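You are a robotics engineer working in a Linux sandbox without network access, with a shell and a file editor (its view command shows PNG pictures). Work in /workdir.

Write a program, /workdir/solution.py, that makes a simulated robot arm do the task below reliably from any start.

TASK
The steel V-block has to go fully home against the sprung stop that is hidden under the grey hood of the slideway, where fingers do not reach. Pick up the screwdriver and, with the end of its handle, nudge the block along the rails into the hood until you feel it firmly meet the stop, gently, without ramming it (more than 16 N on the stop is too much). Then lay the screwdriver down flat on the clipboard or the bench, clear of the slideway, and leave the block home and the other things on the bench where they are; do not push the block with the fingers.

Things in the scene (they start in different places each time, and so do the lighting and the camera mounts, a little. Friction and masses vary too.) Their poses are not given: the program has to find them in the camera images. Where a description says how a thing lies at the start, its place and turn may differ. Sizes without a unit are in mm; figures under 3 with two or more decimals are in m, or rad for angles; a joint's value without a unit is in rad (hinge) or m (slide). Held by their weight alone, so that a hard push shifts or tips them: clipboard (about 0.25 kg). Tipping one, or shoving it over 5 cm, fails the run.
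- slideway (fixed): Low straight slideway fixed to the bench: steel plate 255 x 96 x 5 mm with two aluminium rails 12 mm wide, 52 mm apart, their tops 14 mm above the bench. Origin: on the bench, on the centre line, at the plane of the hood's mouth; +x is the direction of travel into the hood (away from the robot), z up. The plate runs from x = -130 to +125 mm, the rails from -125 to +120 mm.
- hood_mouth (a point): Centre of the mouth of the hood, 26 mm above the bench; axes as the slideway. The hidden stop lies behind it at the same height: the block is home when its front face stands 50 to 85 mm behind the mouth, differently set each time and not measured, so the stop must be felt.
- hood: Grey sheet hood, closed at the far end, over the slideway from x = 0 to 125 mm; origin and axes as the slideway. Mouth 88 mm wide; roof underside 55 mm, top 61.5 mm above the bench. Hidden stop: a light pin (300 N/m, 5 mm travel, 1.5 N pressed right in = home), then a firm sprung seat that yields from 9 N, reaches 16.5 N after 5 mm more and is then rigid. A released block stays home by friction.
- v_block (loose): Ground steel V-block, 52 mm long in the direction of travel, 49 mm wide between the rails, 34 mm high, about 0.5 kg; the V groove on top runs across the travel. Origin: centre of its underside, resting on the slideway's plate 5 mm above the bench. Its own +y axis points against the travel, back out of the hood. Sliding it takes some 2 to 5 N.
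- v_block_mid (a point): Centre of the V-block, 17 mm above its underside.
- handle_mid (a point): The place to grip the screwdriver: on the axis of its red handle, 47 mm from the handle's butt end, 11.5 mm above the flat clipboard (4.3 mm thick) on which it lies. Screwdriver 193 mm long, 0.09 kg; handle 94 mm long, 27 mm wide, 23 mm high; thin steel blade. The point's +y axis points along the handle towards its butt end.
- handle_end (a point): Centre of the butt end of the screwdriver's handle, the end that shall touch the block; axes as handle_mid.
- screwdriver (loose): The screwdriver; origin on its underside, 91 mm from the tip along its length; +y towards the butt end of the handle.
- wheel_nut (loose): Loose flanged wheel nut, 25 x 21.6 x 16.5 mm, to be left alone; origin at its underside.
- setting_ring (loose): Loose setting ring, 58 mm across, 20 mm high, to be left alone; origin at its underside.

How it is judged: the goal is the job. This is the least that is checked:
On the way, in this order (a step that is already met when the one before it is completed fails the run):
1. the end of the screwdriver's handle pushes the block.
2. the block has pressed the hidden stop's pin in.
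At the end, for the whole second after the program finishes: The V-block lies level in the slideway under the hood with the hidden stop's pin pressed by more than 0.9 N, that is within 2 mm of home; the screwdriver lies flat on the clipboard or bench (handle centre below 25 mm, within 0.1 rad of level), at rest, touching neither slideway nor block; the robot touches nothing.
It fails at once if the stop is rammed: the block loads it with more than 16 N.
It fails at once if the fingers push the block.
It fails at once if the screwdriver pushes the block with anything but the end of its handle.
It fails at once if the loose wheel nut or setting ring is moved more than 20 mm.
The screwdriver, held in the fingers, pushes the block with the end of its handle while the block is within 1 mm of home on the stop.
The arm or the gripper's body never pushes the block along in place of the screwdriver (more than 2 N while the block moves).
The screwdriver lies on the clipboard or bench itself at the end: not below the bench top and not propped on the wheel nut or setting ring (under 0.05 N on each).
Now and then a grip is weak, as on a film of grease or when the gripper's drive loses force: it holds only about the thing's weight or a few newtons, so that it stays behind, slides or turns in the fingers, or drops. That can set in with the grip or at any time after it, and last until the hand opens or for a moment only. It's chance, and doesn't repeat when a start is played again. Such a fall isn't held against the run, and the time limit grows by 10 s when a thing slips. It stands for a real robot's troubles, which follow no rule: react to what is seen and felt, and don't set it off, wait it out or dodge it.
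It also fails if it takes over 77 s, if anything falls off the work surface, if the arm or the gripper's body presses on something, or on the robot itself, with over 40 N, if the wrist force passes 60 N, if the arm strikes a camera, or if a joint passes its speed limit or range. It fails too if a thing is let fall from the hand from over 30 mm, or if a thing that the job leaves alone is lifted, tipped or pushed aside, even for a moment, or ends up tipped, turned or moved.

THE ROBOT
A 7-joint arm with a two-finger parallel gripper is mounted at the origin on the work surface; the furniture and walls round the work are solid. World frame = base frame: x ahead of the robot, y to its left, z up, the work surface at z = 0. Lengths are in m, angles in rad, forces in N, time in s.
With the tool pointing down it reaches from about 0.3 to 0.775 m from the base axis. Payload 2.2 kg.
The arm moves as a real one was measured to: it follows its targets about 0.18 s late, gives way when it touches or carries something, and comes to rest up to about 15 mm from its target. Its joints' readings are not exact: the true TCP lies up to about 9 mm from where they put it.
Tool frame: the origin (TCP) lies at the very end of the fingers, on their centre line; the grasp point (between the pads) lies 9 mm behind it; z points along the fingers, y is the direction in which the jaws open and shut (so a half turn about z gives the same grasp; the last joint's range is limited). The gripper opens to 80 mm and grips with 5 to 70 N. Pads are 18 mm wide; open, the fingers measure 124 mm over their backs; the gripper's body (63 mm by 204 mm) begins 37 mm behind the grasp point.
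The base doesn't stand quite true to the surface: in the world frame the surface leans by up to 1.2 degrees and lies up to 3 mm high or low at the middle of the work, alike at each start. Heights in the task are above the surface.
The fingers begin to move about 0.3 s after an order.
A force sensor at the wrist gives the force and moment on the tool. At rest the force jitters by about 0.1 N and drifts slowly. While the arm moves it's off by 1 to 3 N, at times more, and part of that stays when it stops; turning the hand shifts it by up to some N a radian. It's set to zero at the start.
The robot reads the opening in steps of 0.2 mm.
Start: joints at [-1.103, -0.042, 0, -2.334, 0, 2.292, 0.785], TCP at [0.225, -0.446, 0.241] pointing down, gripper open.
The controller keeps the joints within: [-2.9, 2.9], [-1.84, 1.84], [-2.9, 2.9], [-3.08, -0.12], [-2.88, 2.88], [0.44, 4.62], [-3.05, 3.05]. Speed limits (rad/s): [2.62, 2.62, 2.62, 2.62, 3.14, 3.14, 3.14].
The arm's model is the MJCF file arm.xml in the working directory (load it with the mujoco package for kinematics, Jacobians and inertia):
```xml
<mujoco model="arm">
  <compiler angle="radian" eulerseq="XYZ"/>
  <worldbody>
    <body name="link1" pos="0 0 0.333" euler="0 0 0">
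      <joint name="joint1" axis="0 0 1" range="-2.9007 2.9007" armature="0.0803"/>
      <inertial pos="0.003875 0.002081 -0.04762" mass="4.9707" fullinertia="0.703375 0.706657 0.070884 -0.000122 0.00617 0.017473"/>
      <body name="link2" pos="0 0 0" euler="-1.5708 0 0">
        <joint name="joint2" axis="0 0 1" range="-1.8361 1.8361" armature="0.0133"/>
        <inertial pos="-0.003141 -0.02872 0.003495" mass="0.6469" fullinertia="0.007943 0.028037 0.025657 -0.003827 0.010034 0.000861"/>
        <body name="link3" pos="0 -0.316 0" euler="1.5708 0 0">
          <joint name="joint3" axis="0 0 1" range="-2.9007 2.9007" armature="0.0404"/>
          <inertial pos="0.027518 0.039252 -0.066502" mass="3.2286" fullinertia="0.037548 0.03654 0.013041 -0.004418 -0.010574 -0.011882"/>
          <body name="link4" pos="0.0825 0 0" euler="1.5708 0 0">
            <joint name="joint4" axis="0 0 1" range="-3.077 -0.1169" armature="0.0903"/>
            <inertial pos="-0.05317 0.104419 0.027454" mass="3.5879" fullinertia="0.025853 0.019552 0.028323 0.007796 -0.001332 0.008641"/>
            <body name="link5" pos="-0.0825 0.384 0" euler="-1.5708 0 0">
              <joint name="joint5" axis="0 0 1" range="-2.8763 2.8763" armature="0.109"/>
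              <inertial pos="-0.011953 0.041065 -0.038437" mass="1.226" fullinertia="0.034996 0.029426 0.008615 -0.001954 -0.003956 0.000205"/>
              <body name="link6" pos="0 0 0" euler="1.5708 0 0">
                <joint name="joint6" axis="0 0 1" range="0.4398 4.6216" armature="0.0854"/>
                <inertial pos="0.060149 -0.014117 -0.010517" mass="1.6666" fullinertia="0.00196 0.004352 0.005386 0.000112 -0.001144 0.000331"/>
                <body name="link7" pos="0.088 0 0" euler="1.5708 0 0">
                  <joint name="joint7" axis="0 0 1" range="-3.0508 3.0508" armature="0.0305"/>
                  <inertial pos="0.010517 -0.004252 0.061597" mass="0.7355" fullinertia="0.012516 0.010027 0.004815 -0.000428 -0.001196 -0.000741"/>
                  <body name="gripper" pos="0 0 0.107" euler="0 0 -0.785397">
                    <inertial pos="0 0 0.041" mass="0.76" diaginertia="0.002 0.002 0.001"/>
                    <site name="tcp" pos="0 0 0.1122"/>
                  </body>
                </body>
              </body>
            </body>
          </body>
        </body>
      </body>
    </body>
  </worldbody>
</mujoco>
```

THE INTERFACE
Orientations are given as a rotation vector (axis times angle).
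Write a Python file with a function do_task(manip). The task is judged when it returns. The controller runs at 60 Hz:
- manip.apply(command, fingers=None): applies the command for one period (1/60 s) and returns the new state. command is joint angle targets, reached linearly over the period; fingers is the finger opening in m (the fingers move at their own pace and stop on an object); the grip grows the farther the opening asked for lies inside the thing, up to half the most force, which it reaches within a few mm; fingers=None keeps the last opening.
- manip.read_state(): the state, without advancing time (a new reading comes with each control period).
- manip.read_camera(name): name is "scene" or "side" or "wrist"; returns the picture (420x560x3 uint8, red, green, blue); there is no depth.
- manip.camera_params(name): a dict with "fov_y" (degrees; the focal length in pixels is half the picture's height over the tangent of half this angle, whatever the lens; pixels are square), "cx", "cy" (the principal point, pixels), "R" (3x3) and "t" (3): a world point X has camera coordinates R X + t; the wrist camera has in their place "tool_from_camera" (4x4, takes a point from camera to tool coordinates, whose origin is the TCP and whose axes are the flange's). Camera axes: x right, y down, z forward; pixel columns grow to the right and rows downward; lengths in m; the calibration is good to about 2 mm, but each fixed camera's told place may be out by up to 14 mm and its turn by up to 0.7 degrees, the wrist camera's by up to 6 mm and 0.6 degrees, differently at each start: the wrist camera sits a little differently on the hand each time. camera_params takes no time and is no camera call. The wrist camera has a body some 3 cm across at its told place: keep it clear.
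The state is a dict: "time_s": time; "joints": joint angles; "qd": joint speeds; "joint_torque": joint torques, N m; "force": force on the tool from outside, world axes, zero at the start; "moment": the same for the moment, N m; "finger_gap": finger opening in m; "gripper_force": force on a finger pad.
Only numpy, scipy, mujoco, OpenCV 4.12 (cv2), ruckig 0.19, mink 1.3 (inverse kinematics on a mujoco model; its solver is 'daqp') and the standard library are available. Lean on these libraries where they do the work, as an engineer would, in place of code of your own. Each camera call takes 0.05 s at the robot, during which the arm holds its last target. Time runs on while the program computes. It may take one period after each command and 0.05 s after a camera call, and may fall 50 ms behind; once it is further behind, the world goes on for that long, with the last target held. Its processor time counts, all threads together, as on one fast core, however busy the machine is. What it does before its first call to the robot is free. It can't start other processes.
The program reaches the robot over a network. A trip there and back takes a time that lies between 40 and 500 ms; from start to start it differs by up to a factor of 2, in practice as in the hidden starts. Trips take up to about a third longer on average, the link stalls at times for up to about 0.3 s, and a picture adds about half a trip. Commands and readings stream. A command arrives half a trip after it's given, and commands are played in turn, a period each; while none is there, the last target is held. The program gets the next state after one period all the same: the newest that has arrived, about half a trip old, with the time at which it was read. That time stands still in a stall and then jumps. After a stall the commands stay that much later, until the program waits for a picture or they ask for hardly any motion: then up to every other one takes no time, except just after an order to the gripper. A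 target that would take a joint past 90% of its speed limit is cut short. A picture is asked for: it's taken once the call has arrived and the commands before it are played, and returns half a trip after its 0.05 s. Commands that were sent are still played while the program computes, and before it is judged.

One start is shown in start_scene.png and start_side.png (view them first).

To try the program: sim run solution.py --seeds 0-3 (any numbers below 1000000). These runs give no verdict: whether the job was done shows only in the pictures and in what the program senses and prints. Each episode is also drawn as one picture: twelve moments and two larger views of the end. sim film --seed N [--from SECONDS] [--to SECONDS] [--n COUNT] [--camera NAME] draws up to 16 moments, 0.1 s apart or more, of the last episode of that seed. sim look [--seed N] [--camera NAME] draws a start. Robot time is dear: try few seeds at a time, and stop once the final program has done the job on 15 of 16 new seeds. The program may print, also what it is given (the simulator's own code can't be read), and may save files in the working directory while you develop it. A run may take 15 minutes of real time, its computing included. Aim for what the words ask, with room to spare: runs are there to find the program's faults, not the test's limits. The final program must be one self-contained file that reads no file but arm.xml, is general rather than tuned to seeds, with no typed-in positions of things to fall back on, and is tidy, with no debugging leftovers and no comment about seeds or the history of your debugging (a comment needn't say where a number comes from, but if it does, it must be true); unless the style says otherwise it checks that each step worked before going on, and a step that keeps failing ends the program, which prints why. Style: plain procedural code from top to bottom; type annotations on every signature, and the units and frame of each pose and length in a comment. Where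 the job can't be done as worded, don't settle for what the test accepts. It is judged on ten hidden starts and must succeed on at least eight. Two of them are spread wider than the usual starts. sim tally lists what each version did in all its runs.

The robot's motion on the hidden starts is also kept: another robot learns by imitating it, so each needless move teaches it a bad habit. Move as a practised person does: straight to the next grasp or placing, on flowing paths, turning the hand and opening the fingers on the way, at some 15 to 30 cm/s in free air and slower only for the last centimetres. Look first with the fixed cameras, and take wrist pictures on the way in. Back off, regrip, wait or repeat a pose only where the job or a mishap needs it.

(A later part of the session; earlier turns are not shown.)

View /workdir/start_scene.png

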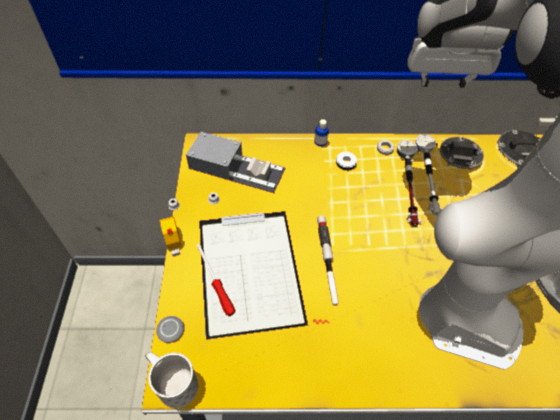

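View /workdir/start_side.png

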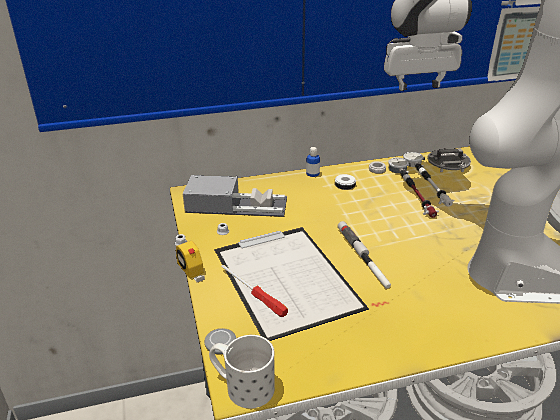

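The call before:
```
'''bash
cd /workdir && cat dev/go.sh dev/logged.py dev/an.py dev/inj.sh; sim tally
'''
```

```text
cd /workdir; cat solution.py dev/tail.py $2 > dev/logged.py; sim run dev/logged.py --seeds $1
"""Push the V-block home with the butt of the screwdriver's handle, then lay the screwdriver down.

Lengths are in m, angles in rad, forces in N, times in s. Poses are 4x4 matrices. Frames:
  world     the robot's base frame, as the joint readings give it.
  hand      origin at the TCP; x towards the wrist camera, y along the jaws' travel, z up the fingers.
  handle    origin at the middle of the handle; x towards the butt, z up.
  slideway  origin on the bench under the hood's mouth; x into the hood, z up.
"""
from collections import deque
from collections.abc import Callable
from dataclasses import dataclass
from typing import Any

import cv2
import mink
import mujoco
import numpy as np
import ruckig
from scipy.interpolate import BSpline
from scipy.ndimage import map_coordinates
from scipy.optimize import least_squares
from scipy.spatial.transform import Rotation

# The arm's response, estimated from logged moves.
PERIOD = 1 / 60                                                 # s
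LAG = 0.15                                                      # s
SMOOTHING = 0.05                                                # s, time constant of the reference's filter
JOINT_STIFFNESS = np.diag([30.0, 35, 60, 25, 32, 32, 12])       # N m/rad
TCP_STIFFNESS = 330.0                                           # N/m
JOINT_FRICTION = np.array([0.8, 1.0, 0.7, 1.1, 1.0, 0.45, 0.48])  # N m
TRIM_GAIN = 2.0                                                 # 1/s
TOOL_IN_HAND = np.diag([1.0, -1, -1, 1])                        # the tool frame in the hand frame

# The handle's outline, m, handle frame: stations along x, and the half-width
# across the corners of its hexagonal section at each.
HANDLE_X = np.array([47, 42, 35, 27, 17, 7, -3, -14, -23, -33, -40, -47]) * 1e-3
HANDLE_R = np.array([8.0, 12.3, 12.9, 13.3, 12.9, 11.9, 11.0, 10.3, 10.3, 12.1, 12.4, 6.3]) * 1e-3
HEXAGON = np.array([[0, np.cos(turn), np.sin(turn)] for turn in np.arange(6) * np.pi / 3])
HANDLE_CORNERS = HANDLE_X[:, None, None] * [1, 0, 0] + HANDLE_R[:, None, None] * HEXAGON
BUTT = np.array([0.047, 0, 0])      # m, handle frame
LYING_HEIGHT = 0.016                # m, of the handle's axis above the bench when on the clipboard

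# The part of the bench that is searched: corner and size, m, world x and y.
SEARCH_CORNER = np.array([0.15, -0.50])
SEARCH_SIZE = np.array([0.75, 1.00])

TRAVEL_SPEED = 0.27                 # m/s
NEAR_SPEED = 0.10                   # m/s
PUSH_SPEED = 0.03                   # m/s, while the block cannot yet have reached the stop
TURN_LEVER = 0.15                   # m of path that one rad of a joint's turning counts for
CARRY_HEIGHT = 0.14                 # m, world z of the TCP: the blade passes over the bench's clutter
OPENING = 0.054                     # m, between the fingers
EMPTY_GAP = 0.012                   # m; a smaller gap means that the handle is gone

# The hand leans back over the blade, to keep its body and fingers clear of the hood.
GRASP_POINT = np.array([-0.003, 0, -0.0066])    # m, the TCP in the handle frame
GRASP_LEAN = 0.26                   # rad
PUSH_HEIGHT = 0.0205                # m, slideway z of the TCP: the fingertips pass over the rails
PUSH_PITCH = 0.05                   # rad, blade up, to pass over the setting ring
EARLIEST_PIN = -0.007               # m, slideway x of the butt where the pin may first be touched
TCP_LIMIT = -0.006                  # m, slideway x; beyond it the fingers would meet the hood
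FINGER_MARGIN = 0.014               # m that the TCP's reference stays behind where the block was last known to be
OUT_OF_REACH = 0.007                # m, slideway x beyond which the fingers cannot reach the block
STOP_LOAD = 7.0                     # N on the stop, beyond the block's sliding drag
ATTEMPTS = 4


class StepFailed(Exception):
    """A step cannot be completed; the message says why."""


@dataclass
class View:
    """A picture and the pinhole camera that took it."""
    image: np.ndarray               # RGB, float32
    lens: np.ndarray                # 3x3 camera matrix, pixels
    pose: np.ndarray                # the camera in the frame that things are to be found in, m


@dataclass
class Rig:
    """The robot and what is remembered between its control periods."""
    manip: Any
    state: dict
    planned: mink.Configuration     # the arm at its reference
    measured: mink.Configuration    # the arm at its last reading
    spare: mink.Configuration       # the arm for working out paths
    course: deque                   # rad, the smoothed reference of the latest periods, newest last
    velocity: np.ndarray            # rad/s, of the smoothed reference
    rubbing: np.ndarray             # direction in which each joint last moved, -1 to 1
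    trim: np.ndarray                # rad, integral correction of the joint targets
    camera: np.ndarray              # pose of the wrist camera, m, hand frame
    speed: float = 0.0              # m/s along the path
    trip: float = 0.15              # s, network round trip


@dataclass
class Scene:
    """What is known about the things on the bench."""
    handle: np.ndarray              # pose of the lying screwdriver, m, world frame
    slideway: np.ndarray            # pose, m, world frame
    rest: np.ndarray                # where to lay the handle's middle, m, world frame
    bottle: np.ndarray | None       # m, world-axes offset of the bottle from the hood's mouth
    held: np.ndarray | None = None  # pose of the gripped handle, m, hand frame
    rear: float | None = None       # m, slideway x that the block's rear face is known to have reached
    drag: float = 4.0               # N that it takes to slide the block
    home: bool = False


# ---------------------------------------------------------------- geometry

def frame(position: Any, yaw: float = 0.0, pitch: float = 0.0, roll: float = 0.0) -> np.ndarray:
    """Pose from a position (m) and angles (rad) in its parent frame; a positive pitch lowers the +x end."""
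    pose = np.eye(4)
    pose[:3, :3] = Rotation.from_euler("ZYX", [yaw, pitch, roll]).as_matrix()
    pose[:3, 3] = position
    return pose


def angles(pose: np.ndarray) -> np.ndarray:
    """Yaw, pitch and roll (rad) of a pose in its parent frame."""
    return Rotation.from_matrix(pose[:3, :3]).as_euler("ZYX")


def transform(pose: np.ndarray, points: Any) -> np.ndarray:
    """Points (..., 3), m, taken from a pose's own frame into its parent frame."""
    return np.asarray(points) @ pose[:3, :3].T + pose[:3, 3]


def at_height(pose: np.ndarray, height: float) -> np.ndarray:
    """A world pose moved straight up or down to a world z, m."""
    return frame([0, 0, height - pose[2, 3]]) @ pose


# ---------------------------------------------------------------- pictures

def lens_matrix(params: dict, rows: int) -> np.ndarray:
    """Camera matrix, pixels, for a picture with that many rows."""
    focal = rows / 2 / np.tan(np.radians(params["fov_y"]) / 2)
    return np.array([[focal, 0, params["cx"]], [0, focal, params["cy"]], [0, 0, 1]])


def project(view: View, points: np.ndarray) -> np.ndarray:
    """Pixels (..., 2) of points (..., 3), m, in the view's frame."""
    rays = (points - view.pose[:3, 3]) @ view.pose[:3, :3] @ view.lens.T
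    return rays[..., :2] / np.maximum(rays[..., 2:], 1e-3)


def sample(channel: np.ndarray, pixels: np.ndarray) -> np.ndarray:
    """Interpolated values of a one-channel picture at pixels (..., 2); NaN outside it."""
    return map_coordinates(channel, [pixels[..., 1], pixels[..., 0]], order=1, cval=np.nan)


def plan_view(view: View, corner: np.ndarray, size: np.ndarray, cell: float) -> np.ndarray:
    """The picture laid on a level plane: [row, column] shows corner + cell * (column, row, 0), m, world frame."""
    plane = np.array([[cell, 0, 0], [0, cell, 0], corner - view.pose[:3, 3]]).T
    return cv2.warpPerspective(view.image, view.lens @ view.pose[:3, :3].T @ plane,
                               tuple(round(side / cell) for side in size),
                               flags=cv2.INTER_LINEAR | cv2.WARP_INVERSE_MAP)


def redness(image: np.ndarray) -> np.ndarray:
    """About 0.5 on the handle, in light or shade; under 0.2 on the bench, paper and metal."""
    return (image[..., 0] - np.maximum(image[..., 1], image[..., 2])) / (image[..., 0] + image[..., 1] + 20)


def yellowness(image: np.ndarray) -> np.ndarray:
    """1 on the yellow bench, in light or shade; 0 on grey, white, red and black things."""
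    return np.clip(((image[..., 1] - image[..., 2]) / (image[..., 0] + 20) - 0.15) / 0.15, 0, 1)


def log_brightness(image: np.ndarray) -> np.ndarray:
    """Brightness on a scale where an edge has the same step in light and shade."""
    return np.log((image[..., 0] + image[..., 1]) / 2 + 10)


def blobs(mask: np.ndarray, cell: float, least_area: float) -> list[np.ndarray]:
    """Offsets (n, 2), m, from the plan's corner, of the cells of each blob over least_area (m^2); largest first."""
    _, labels, stats, _ = cv2.connectedComponentsWithStats(mask.astype(np.uint8))
    areas = stats[1:, cv2.CC_STAT_AREA] * cell ** 2
    return [np.argwhere(labels == index + 1)[:, ::-1] * cell
            for index in np.argsort(-areas) if areas[index] > least_area]


# ---------------------------------------------------------------- finding things roughly

def blade_contrast(view: View, middle: np.ndarray, yaw: float) -> float:
    """How clearly a thin line runs on from a handle whose middle is at a world point (m) towards a world yaw."""
    strip = np.array([[[x, y, 0] for x in np.arange(0.06, 0.13, 0.004)] for y in (-0.008, 0, 0.008)])  # m
    pixels = project(view, np.array([transform(frame(middle, yaw + turn), strip)
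                                     for turn in np.arange(-0.15, 0.15, 0.015)]))
    colours = np.nan_to_num(np.stack([sample(view.image[..., channel], pixels) for channel in range(3)], -1))
    ridge = ((colours[:, 1] - colours[:, 0]) * (colours[:, 1] - colours[:, 2])).sum(-1)
    return float(np.sqrt(np.maximum(np.median(ridge, axis=1).max(), 0)))


def spot_handle(view: View) -> tuple[np.ndarray, float] | None:
    """Rough pose of the lying handle (m, world frame) and how sure it is which end is the butt; None if unseen."""
    cell = 0.002  # m
    corner = np.append(SEARCH_CORNER, LYING_HEIGHT)
    for cells in blobs(redness(plan_view(view, corner, SEARCH_SIZE, cell)) > 0.24, cell, 0.001):
        variances, axes = np.linalg.eigh(np.cov(cells.T))
        width, length = np.sqrt(12 * variances)
        if not (0.015 < width < 0.045 and 0.05 < length < 0.13 and length > 1.8 * width):
            continue
        middle = corner + np.append(cells.mean(0), 0)
        yaw = np.arctan2(axes[1, 1], axes[0, 1])
        along = (cells - cells.mean(0)) @ axes[:, 1]
        fatter = np.log(np.sum(abs(along - 0.02) < 0.012) / np.sum(abs(along + 0.02) < 0.012))
        blade = np.log((blade_contrast(view, middle, yaw + np.pi) + 10) / (blade_contrast(view, middle, yaw) + 10))
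        vote = 4 * np.clip(fatter, -0.2, 0.2) + blade
        return frame(middle, yaw if vote > 0 else yaw + np.pi), abs(vote)
    return None


def slideway_pattern(yaw: float, cell: float, reach: float) -> np.ndarray:
    """Yellowness and brightness weights for a plan that extends by reach (m) round the mouth of a slideway."""
    column, row = np.meshgrid(*[np.arange(-reach, reach + cell / 2, cell)] * 2)
    x = column * np.cos(yaw) + row * np.sin(yaw)  # m, slideway frame
    y = abs(row * np.cos(yaw) - column * np.sin(yaw))
    plate = (x > -0.13) & (x < 0.12) & (y < 0.048)
    margin = (x > -0.15) & (x < -0.01) & (y < 0.066) & ~plate
    rails = (x > -0.125) & (x < -0.01) & (abs(y - 0.032) < 0.006)
    beside = plate & (x < -0.01) & (y > 0.018) & ~rails
    return np.dstack([margin / margin.sum() - plate / plate.sum(),
                      rails / rails.sum() - beside / beside.sum()]).astype(np.float32)


def spot_slideway(view: View) -> np.ndarray:
    """Rough pose of the slideway, m, world frame."""
    cell, reach = 0.005, 0.17  # m
    plan = plan_view(view, np.append(SEARCH_CORNER - reach, 0.012), SEARCH_SIZE + 2 * reach, cell)
    yellow, light = yellowness(plan), log_brightness(plan)
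    features = np.dstack([yellow, 2 * np.clip(light - cv2.blur(light, (5, 5)), -0.3, 0.3) * (1 - yellow)])
    matches = []
    for yaw in np.arange(-0.8, 1.01, 0.08):
        scores = cv2.matchTemplate(features, slideway_pattern(yaw, cell, reach), cv2.TM_CCORR)
        _, score, _, place = cv2.minMaxLoc(scores)
        matches.append((score, place, yaw))
    score, place, yaw = max(matches)
    if score < 0.8:
        raise StepFailed("the slideway is not in the scene camera's picture")
    return frame(np.append(SEARCH_CORNER + cell * np.array(place), 0), yaw)


def spot_rest(view: View, slideway: np.ndarray) -> np.ndarray:
    """Place for the handle's middle (m, world frame): well inside the clipboard, at its end nearer the slideway."""
    cell = 0.004  # m
    plan = plan_view(view, np.append(SEARCH_CORNER, 0.004), SEARCH_SIZE, cell)
    bench = cv2.morphologyEx((yellowness(plan) > 0.5).astype(np.uint8), cv2.MORPH_OPEN, np.ones((3, 3)))
    outline = cv2.convexHull(np.round(blobs(bench, cell, 0)[0] / cell).astype(np.int32))
    covered = cv2.fillConvexPoly(np.zeros_like(bench), outline, 1) & (1 - bench)
    room = cv2.distanceTransform(covered, cv2.DIST_L2, 5) * cell  # m to the nearest bare bench
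    if not 0.08 < room.max() < 0.14:
        raise StepFailed("the clipboard is not in the scene camera's picture")
    places = SEARCH_CORNER + np.argwhere(room > 0.94 * room.max())[:, ::-1] * cell
    nearest = places[np.linalg.norm(places - slideway[:2, 3], axis=1).argmin()]
    return np.append(nearest, LYING_HEIGHT) + 0.025 * slideway[:3, 0]


def spot_bottle(view: View, slideway: np.ndarray) -> np.ndarray | None:
    """Offset (m, world axes) from the hood's mouth to a blue bottle beside the slideway; None if there is none."""
    cell, reach, shoulder_height = 0.002, 0.20, 0.052  # m
    corner = transform(slideway, [-0.12, 0, shoulder_height]) - [reach, reach, 0]
    plan = plan_view(view, corner, np.full(2, 2 * reach), cell)
    for cells in blobs(plan[..., 2] > 1.5 * plan[..., 0] + 20, cell, 0.0003):
        if np.ptp(cells, axis=0).max() < 0.065:
            return corner + np.append(cells.mean(0), 0) - slideway[:3, 3]
    return None


# ---------------------------------------------------------------- measuring with the wrist camera

def edge(start: tuple, end: tuple, bright_side: tuple, count: int) -> np.ndarray:
    """Rows (point, unit direction from dark to bright) along an edge and its mirror image in y; m, own frame."""
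    rows = np.hstack([np.linspace(start, end, count), np.tile(bright_side, (count, 1))])
    return np.vstack([rows, rows * [1, -1, 1, 1, -1, 1]])


def pad_edges(gap: float) -> np.ndarray:
    """Outline of the black finger pads at an opening, as the wrist camera sees it; m, hand frame."""
< truncated lines 283-759 >
...[BUTT])))[0] > 0
    spread = np.array([0.02, 0.002, 0.003, 0.03, 0.02 if butt_hidden else 0.15, 0.02])
    pose, overlap = fit_handle(view, hidden, guesses, spread)
    if overlap < 0.8:
        return False
    scene.held = frame(pose[:3, 3], *angles(pose)[:2])
    tcp = np.linalg.inv(scene.held)[:3, 3]  # m, handle frame
    return -0.015 < tcp[0] < 0.006 and -0.013 < tcp[2] < -0.001 and -0.14 < angles(pose)[1] - GRASP_LEAN < 0.25


def push_pose(scene: Scene, held: np.ndarray, x: float, rise: float = 0.0) -> np.ndarray:
    """Pose of the hand (m, world frame) that puts the butt of a handle held so (m, hand frame) at a slideway x (m).

    The hand is `rise` (m) above pushing height. Beside the bottle it rolls about the handle and rises a little,
    so that its body passes over the cap.
    """
    dodge = 0.0
    if scene.bottle is not None:
        along, aside, _ = scene.bottle @ scene.slideway[:3, :3]  # m, slideway frame
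        close = np.clip((0.135 - abs(aside)) / 0.035, 0, 1)
        abreast = np.clip((0.095 - abs(x - 0.06 - along)) / 0.035, 0, 1)
        before_hood = np.clip((0.005 - x) / 0.04, 0.3, 1)
        dodge = np.sign(aside) * min(close, abreast, before_hood)
    hand = frame(-BUTT) @ np.linalg.inv(held)  # m, handle axes at the butt
    height = PUSH_HEIGHT + rise - (frame([0, 0, 0], 0, PUSH_PITCH) @ hand)[2, 3]
    return scene.slideway @ frame([x, 0, height], 0, PUSH_PITCH + 0.08 * abs(dodge), 0.22 * dodge) @ hand


def carry_to_block(rig: Rig, scene: Scene) -> bool:
    """Carry the screwdriver over the rails and measure grip, slideway and block; whether the grip has held."""
    aim = -0.115 if scene.rear is None else min(scene.rear - 0.025, -0.07)  # m, slideway x of the butt
    for _ in range(3):
        if not travel(rig, push_pose(scene, scene.held, aim, 0.062), until=lambda: hand_empty(rig)):
            return False
        settle(rig)
        view = above_palm(hand_view(rig))
        if not check_grip(rig, scene, view):
            return False
        view = in_world(rig, view)
        light = rail_light(view)
        slideway, share = fit_slideway(view, light, scene.slideway)
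        if share > 0.7:
            scene.slideway = slideway
            if scene.rear is None:
                scene.rear = find_block(view, light, slideway)
        if scene.rear is not None:
            return True
        aim -= 0.015
    raise StepFailed("the wrist camera cannot make out the slideway and the block")


def feel_for_stop(rig: Rig, scene: Scene, held: np.ndarray, x: float) -> bool:
    """Push on from a slideway x (m) of the butt of a handle held so (m, hand frame); whether the stop was felt.

    A handle that slides in the fingers feels just like a sliding block, so it is looked at
    whenever the fingers come near the place where the block was last known to be.
    """
    feeling_speed = 0.004 / (rig.trip + LAG)  # m/s; bounds the travel between feeling the stop and halting
    forces, times = deque(maxlen=5), deque(maxlen=6)
    unloaded, drags, checked = [], [], x
    while True:
        forces.append(-rig.state["force"] @ scene.slideway[:3, :3])  # N on the block, slideway axes
        times.append(rig.state["time_s"])
        if len(unloaded) < 10:
            unloaded.append(forces[-1])
        load = np.mean(forces, axis=0) - np.median(unloaded, axis=0)
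        hand = hand_on_slideway(rig, scene)
        butt = transform(hand @ scene.held, BUTT)[0]
        if load[0] > 1.2 and butt < EARLIEST_PIN - 0.003:
            drags.append(load[0])
            scene.drag = min(np.median(drags), 5.5) if len(drags) > 20 else scene.drag
        pressed = (load[0] - scene.drag) / STOP_LOAD
        if pressed >= 1 and butt > EARLIEST_PIN - 0.005:
            print(f"felt the stop {butt * 1e3:.0f} mm behind the mouth: {load[0]:.1f} N, {scene.drag:.1f} N of it drag")
            return True
        if pressed >= 1 or np.hypot(*load[1:]) > 9 or x - butt > 0.05:
            print("the push is obstructed")
            return False
        gripped = not hand_empty(rig) and hand[0, 3] < TCP_LIMIT
        tcp = transform(np.linalg.inv(scene.slideway), hand_pose(rig.planned)[:3, 3])
        near = tcp[0] > scene.rear - FINGER_MARGIN or butt > OUT_OF_REACH + 0.003
        if gripped and near and scene.rear < OUT_OF_REACH and x > checked + 0.006:
            gripped, checked = check_grip(rig, scene, above_palm(hand_view(rig))), x
            if gripped:
                scene.rear = max(scene.rear, transform(hand_on_slideway(rig, scene) @ scene.held, BUTT)[0] - 0.001)
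        if not gripped:
            print("the handle has slipped")
            return False
        speed = np.interp(x, [EARLIEST_PIN - 0.005, EARLIEST_PIN + 0.005], [PUSH_SPEED, feeling_speed])
        link_stalled = len(times) == times.maxlen and times[0] == times[-1]
        x += 0 if link_stalled else speed * np.interp(pressed, [0.3, 1], [1, 0.6]) * PERIOD
        step(rig, solve_joints(rig, push_pose(scene, held, x), rig.planned.q, 2), give=scene.slideway[:3, 0])


def push_home(rig: Rig, scene: Scene) -> bool:
    """Come down behind the block, push it to the stop and draw back out of the hood; whether the block is home."""
    held = scene.held
    x = min(scene.rear, EARLIEST_PIN) - 0.010  # m, slideway x of the butt
    approach = [push_pose(scene, held, x - back, rise) for back, rise in ((0.010, 0.03), (0.008, 0), (0, 0))]
    landed = feels(rig, 5.0)
    if not glide(rig, approach, NEAR_SPEED, PUSH_SPEED, until=lambda: landed() or hand_empty(rig)):
        print("the way down behind the block is obstructed" if landed() else "the handle has slipped")
        scene.rear -= 0.010
        return False
    home = feel_for_stop(rig, scene, held, x)

    reached = transform(hand_on_slideway(rig, scene) @ held, BUTT)[0]
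    x = min(reached - 0.012, -0.016)
    retreat = ((reached, 0), (x, 0), (x - 0.005, 0.004), (x - 0.005, 0.03))  # m: slideway x, rise
    glide(rig, [push_pose(scene, held, *place) for place in retreat], 0.14, 0.14)
    return home


def rest_height(scene: Scene, picked: np.ndarray) -> float:
    """World z (m) of the handle at its resting place, on a bench that slopes from a world point where it lay."""
    way = scene.slideway[:3, 3] + [0, 0, LYING_HEIGHT] - picked
    share = np.clip((scene.rest - picked)[:2] @ way[:2] / (way[:2] @ way[:2]), 0, 1)
    return float(picked[2] + share * way[2])


def lay_down(rig: Rig, scene: Scene) -> bool:
    """Carry the screwdriver to the clipboard, set it down by feel and let go; False if it fell on the way."""
    scene.handle = frame(scene.rest, angles(scene.slideway)[0])
    x, _, z = np.linalg.inv(scene.held)[:3, 3]  # m, the TCP in the handle frame
    pose = scene.handle @ frame([x, 0, np.clip(z, -0.009, -0.003)], 0, -np.clip(angles(scene.held)[1], -0.25, 0.55))
    height, down = pose[2, 3], np.array([0, 0, -1.0])
    speed = 0.06 if scene.home else 0.03  # m/s; a handle that has slipped may touch down early
    if not travel(rig, at_height(pose, height + 0.025), end_speed=speed, until=lambda: hand_empty(rig)):
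        return False
    if glide(rig, [at_height(pose, height + 0.003)], speed, 0.012, until=lambda: rig.state["force"][2] > 6):
        glide(rig, [at_height(pose, height - 0.015)], 0.012, until=feels(rig, 2.5), give=down)
    glide(rig, [at_height(pose, hand_pose(rig.measured)[2, 3])], 0.03, fingers=OPENING, give=down)
    hold(rig, 2.0, OPENING, lambda: rig.state["finger_gap"] > 0.034)
    return True


def lies_clear(scene: Scene) -> bool:
    """Whether the screwdriver lies flat and well away from the slideway."""
    axis = [[x, 0, 0] for x in np.linspace(-0.146, 0.047, 10)]  # m, handle frame
    points = transform(np.linalg.inv(scene.slideway) @ scene.handle, axis)
    beside = np.maximum(abs(points[:, 0]) - 0.13, abs(points[:, 1]) - 0.048).min()
    return beside > 0.025 and abs(angles(scene.handle)[1]) < 0.1 and scene.handle[2, 3] < scene.rest[2] + 0.009


def run(rig: Rig) -> None:
    """The job, with a fresh grip after each slip."""
    scene = survey(rig)
    rough = scene.handle
    scene.handle = measure_handle(rig, scene, rough)
    picked = scene.handle[:3, 3]  # m, world frame
    camera_error = picked - rough[:3, 3]  # m, world axes
    scene.rest = scene.rest + camera_error
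    scene.slideway = frame(camera_error * [1, 1, 0]) @ scene.slideway

    for _ in range(ATTEMPTS):
        laid = False
        if grasp(rig, scene):
            if not scene.home and carry_to_block(rig, scene):
                scene.rest[2] = rest_height(scene, picked)
                scene.home = push_home(rig, scene)
            laid = not hand_empty(rig) and lay_down(rig, scene)
        scene.handle = measure_handle(rig, scene, scene.handle if laid else search_for_handle(rig))
        if scene.home and lies_clear(scene):
            print("the block is home and the screwdriver is laid down")
            return
        print("gripping again: " + ("the screwdriver lies badly" if scene.home else "the block is not home yet"))
    raise StepFailed(f"not done after {ATTEMPTS} grips")


def do_task(manip: Any) -> None:
    """Entry point."""
    cv2.setNumThreads(1)
    try:
        run(connect(manip))
    except StepFailed as failure:
        print(f"giving up: {failure}")


# ---- development logging
import pickle as _pk, time as _tm
_L = {'steps': [], 'pics': [], 'ev': []}
_rig = [None]
class _M:
    def __init__(s, m): s.m = m
    def __getattr__(s, n): return getattr(s.m, n)
    def apply(s, c, f=None):
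        st = s.m.apply(c, f); r = _rig[0]
        _L['steps'].append((hand_pose(r.planned), np.array(c), f, st, r.trim.copy())); return st
    def read_camera(s, n):
        im = s.m.read_camera(n); _L['pics'].append((n, im, s.m.read_state(), s.m.camera_params(n), _rig[0].camera.copy())); return im
def _fmt(x):
    if isinstance(x, tuple): return ' '.join(_fmt(y) for y in x)
    if isinstance(x, np.ndarray) and x.shape == (4, 4): return f'{(x[:3,3]*1e3).round(1)} {angles(x).round(3)}'
    if isinstance(x, np.ndarray): return str(x.round(3))
    if isinstance(x, float): return f'{x:.3f}'
    return str(x)[:20]
def _wrap(n):
    f = globals()[n]
    def g(*a, **k):
        t0 = _rig[0].state['time_s']; r = f(*a, **k); s = _rig[0].state
        _L['ev'].append((n, t0, s['time_s'], r if not isinstance(r, Scene) else None, len(_L['steps'])))
        print(f"{t0:5.1f}-{s['time_s']:5.1f} {n}: {_fmt(r)}" + (f" gap {s['finger_gap']*1e3:.1f} F {s['gripper_force']:.0f}" if n in ('grasp', 'check_grip') else '') + (f" trip {_rig[0].trip:.2f} bottle {None if r.bottle is None else (r.bottle@r.slideway[:3,:3]).round(3)} slide {_fmt(r.slideway)} h {_fmt(r.handle)}" if n == 'survey' else ''))
        return r
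    globals()[n] = g
for _n in 'survey fit_handle fit_slideway find_block grasp check_grip feel_for_stop push_home lay_down search_for_handle'.split(): _wrap(_n)
_connect = connect
def connect(m):
    _rig[0] = _connect(m); return _rig[0]
_do = do_task
def do_task(m):
    np.set_printoptions(suppress=True)
    try: _do(_M(m))
    finally:
        name = '%06d' % (int(abs(m.camera_params('scene')['t'][0]) * 1e7) % 1000000)
        print('log', name); _pk.dump(_L, open(f'/workdir/data/r_{name}.pkl', 'wb'))
_PLAN = ('push_home',4.6,0.6,0.05)
# fault injection: open the fingers for a moment at a chosen phase
_plan = _PLAN
_phase = {}
def _mark(n):
    f = globals()[n]
    def g(*a, **k):
        _phase.setdefault(n, len(_L['steps'])); return f(*a, **k)
    globals()[n] = g
for _n in ('carry_to_block', 'push_home', 'lay_down'): _mark(_n)
_ap = _M.apply
def _apply(s, c, f=None):
    name, at, dur, gap = _plan
    if name in _phase:
        k = (len(_L['steps']) - _phase[name]) - int(at * 60)
        if 0 <= k < dur * 60 and f is None: f = gap
        elif k == int(dur * 60) and f is None: f = 0.0
    return _ap(s, c, f)
_M.apply = _apply
import sys,pickle;sys.path.insert(0,'.')
from solution import *
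np.set_printoptions(precision=1,suppress=True,linewidth=220)
L=pickle.load(open(f'data/r_{sys.argv[1]}.pkl','rb'));t0,t1,n=float(sys.argv[2]),float(sys.argv[3]),int(sys.argv[4])
c=mink.Configuration(mujoco.MjModel.from_xml_path('arm.xml'))
Ss=[(e[2],e[3][0]) for e in L['ev'] if e[0]=='fit_slideway']
S=([s for t,s in Ss if t<=t1] or [np.eye(4)])[-1]
if len(sys.argv)>5:S=np.eye(4)
Si=np.linalg.inv(S)
for ref,cmd,f,st,trim in L['steps'][::n]:
    if t0<=st['time_s']<=t1:
        c.update(st['joints']);H=Si@hand_pose(c);R=Si@ref
        print('%.2f'%st['time_s'],'ref',R[:3,3]*1e3,'act',H[:3,3]*1e3,'dang',(angles(H)-angles(R))*1e3,'F',st['force']@S[:3,:3],'M',st['moment']@S[:3,:3]*100,'gap %.1f %.0f'%(st['finger_gap']*1e3,st['gripper_force']),'trim',(trim*1e3).round())
ims=[p[1].copy() for p in L['pics'] if p[0]=='wrist']
for im,p in zip(ims,[p for p in L['pics'] if p[0]=='wrist']): cv2.putText(im,'%.1f'%p[2]['time_s'],(5,25),0,.8,(0,255,0),2)
ims=[cv2.resize(i,None,fx=.8,fy=.8) for i in ims[1:]]
while len(ims)%4: ims.append(ims[0]*0)
cv2.imwrite('data/m.png',np.vstack([np.hstack(ims[i:i+4]) for i in range(0,len(ims),4)])[...,::-1])
cd /workdir; (echo "_PLAN = $2"; cat dev/inject.py) > dev/_i.py; bash dev/go.sh $1 dev/_i.py
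versions 1-2: 2 runs
version 3, dev/probe2.py: 12 runs, on seeds 100-111; peak wrist force 0 N, highest fall 0 mm, largest shift of a thing to be left alone 0 mm
version 4, dev/logged.py: 1 runs, on seeds 0; peak wrist force 27 N, highest fall 3 mm, largest shift of a thing to be left alone 0 mm
version 5, dev/logged.py: 2 runs, on seeds 0-1; peak wrist force 14 N, highest fall 0 mm, largest shift of a thing to be left alone 0 mm
version 6, dev/logged.py: 4 runs, on seeds 2-3,148,154; peak wrist force 12 N, highest fall 0 mm, largest shift of a thing to be left alone 0 mm
version 7, dev/logged.py: 1 runs, on seeds 4; peak wrist force 12 N, highest fall 0 mm, largest shift of a thing to be left alone 0 mm
version 8, dev/logged.py: 1 runs, on seeds 5; peak wrist force 15 N, highest fall 3 mm, largest shift of a thing to be left alone 0 mm
version 9, dev/logged.py: 1 runs, on seeds 6; peak wrist force 3 N, highest fall 0 mm, largest shift of a thing to be left alone 0 mm
version 10, dev/logged.py: 1 runs, on seeds 7; peak wrist force 2 N, highest fall 69 mm, largest shift of a thing to be left alone 0 mm
version 11, dev/logged.py: 1 runs, on seeds 8; peak wrist force 2 N, highest fall 0 mm, largest shift of a thing to be left alone 0 mm
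version 12, dev/logged.py: 1 runs, on seeds 6; peak wrist force 13 N, highest fall 6 mm, largest shift of a thing to be left alone 0 mm
version 13, dev/logged.py: 1 runs, on seeds 7; peak wrist force 11 N, highest fall 78 mm, largest shift of a thing to be left alone 0 mm
version 14, dev/logged.py: 1 runs, on seeds 8; peak wrist force 12 N, highest fall 3 mm, largest shift of a thing to be left alone 0 mm
The program as it stands hasn't run.
```

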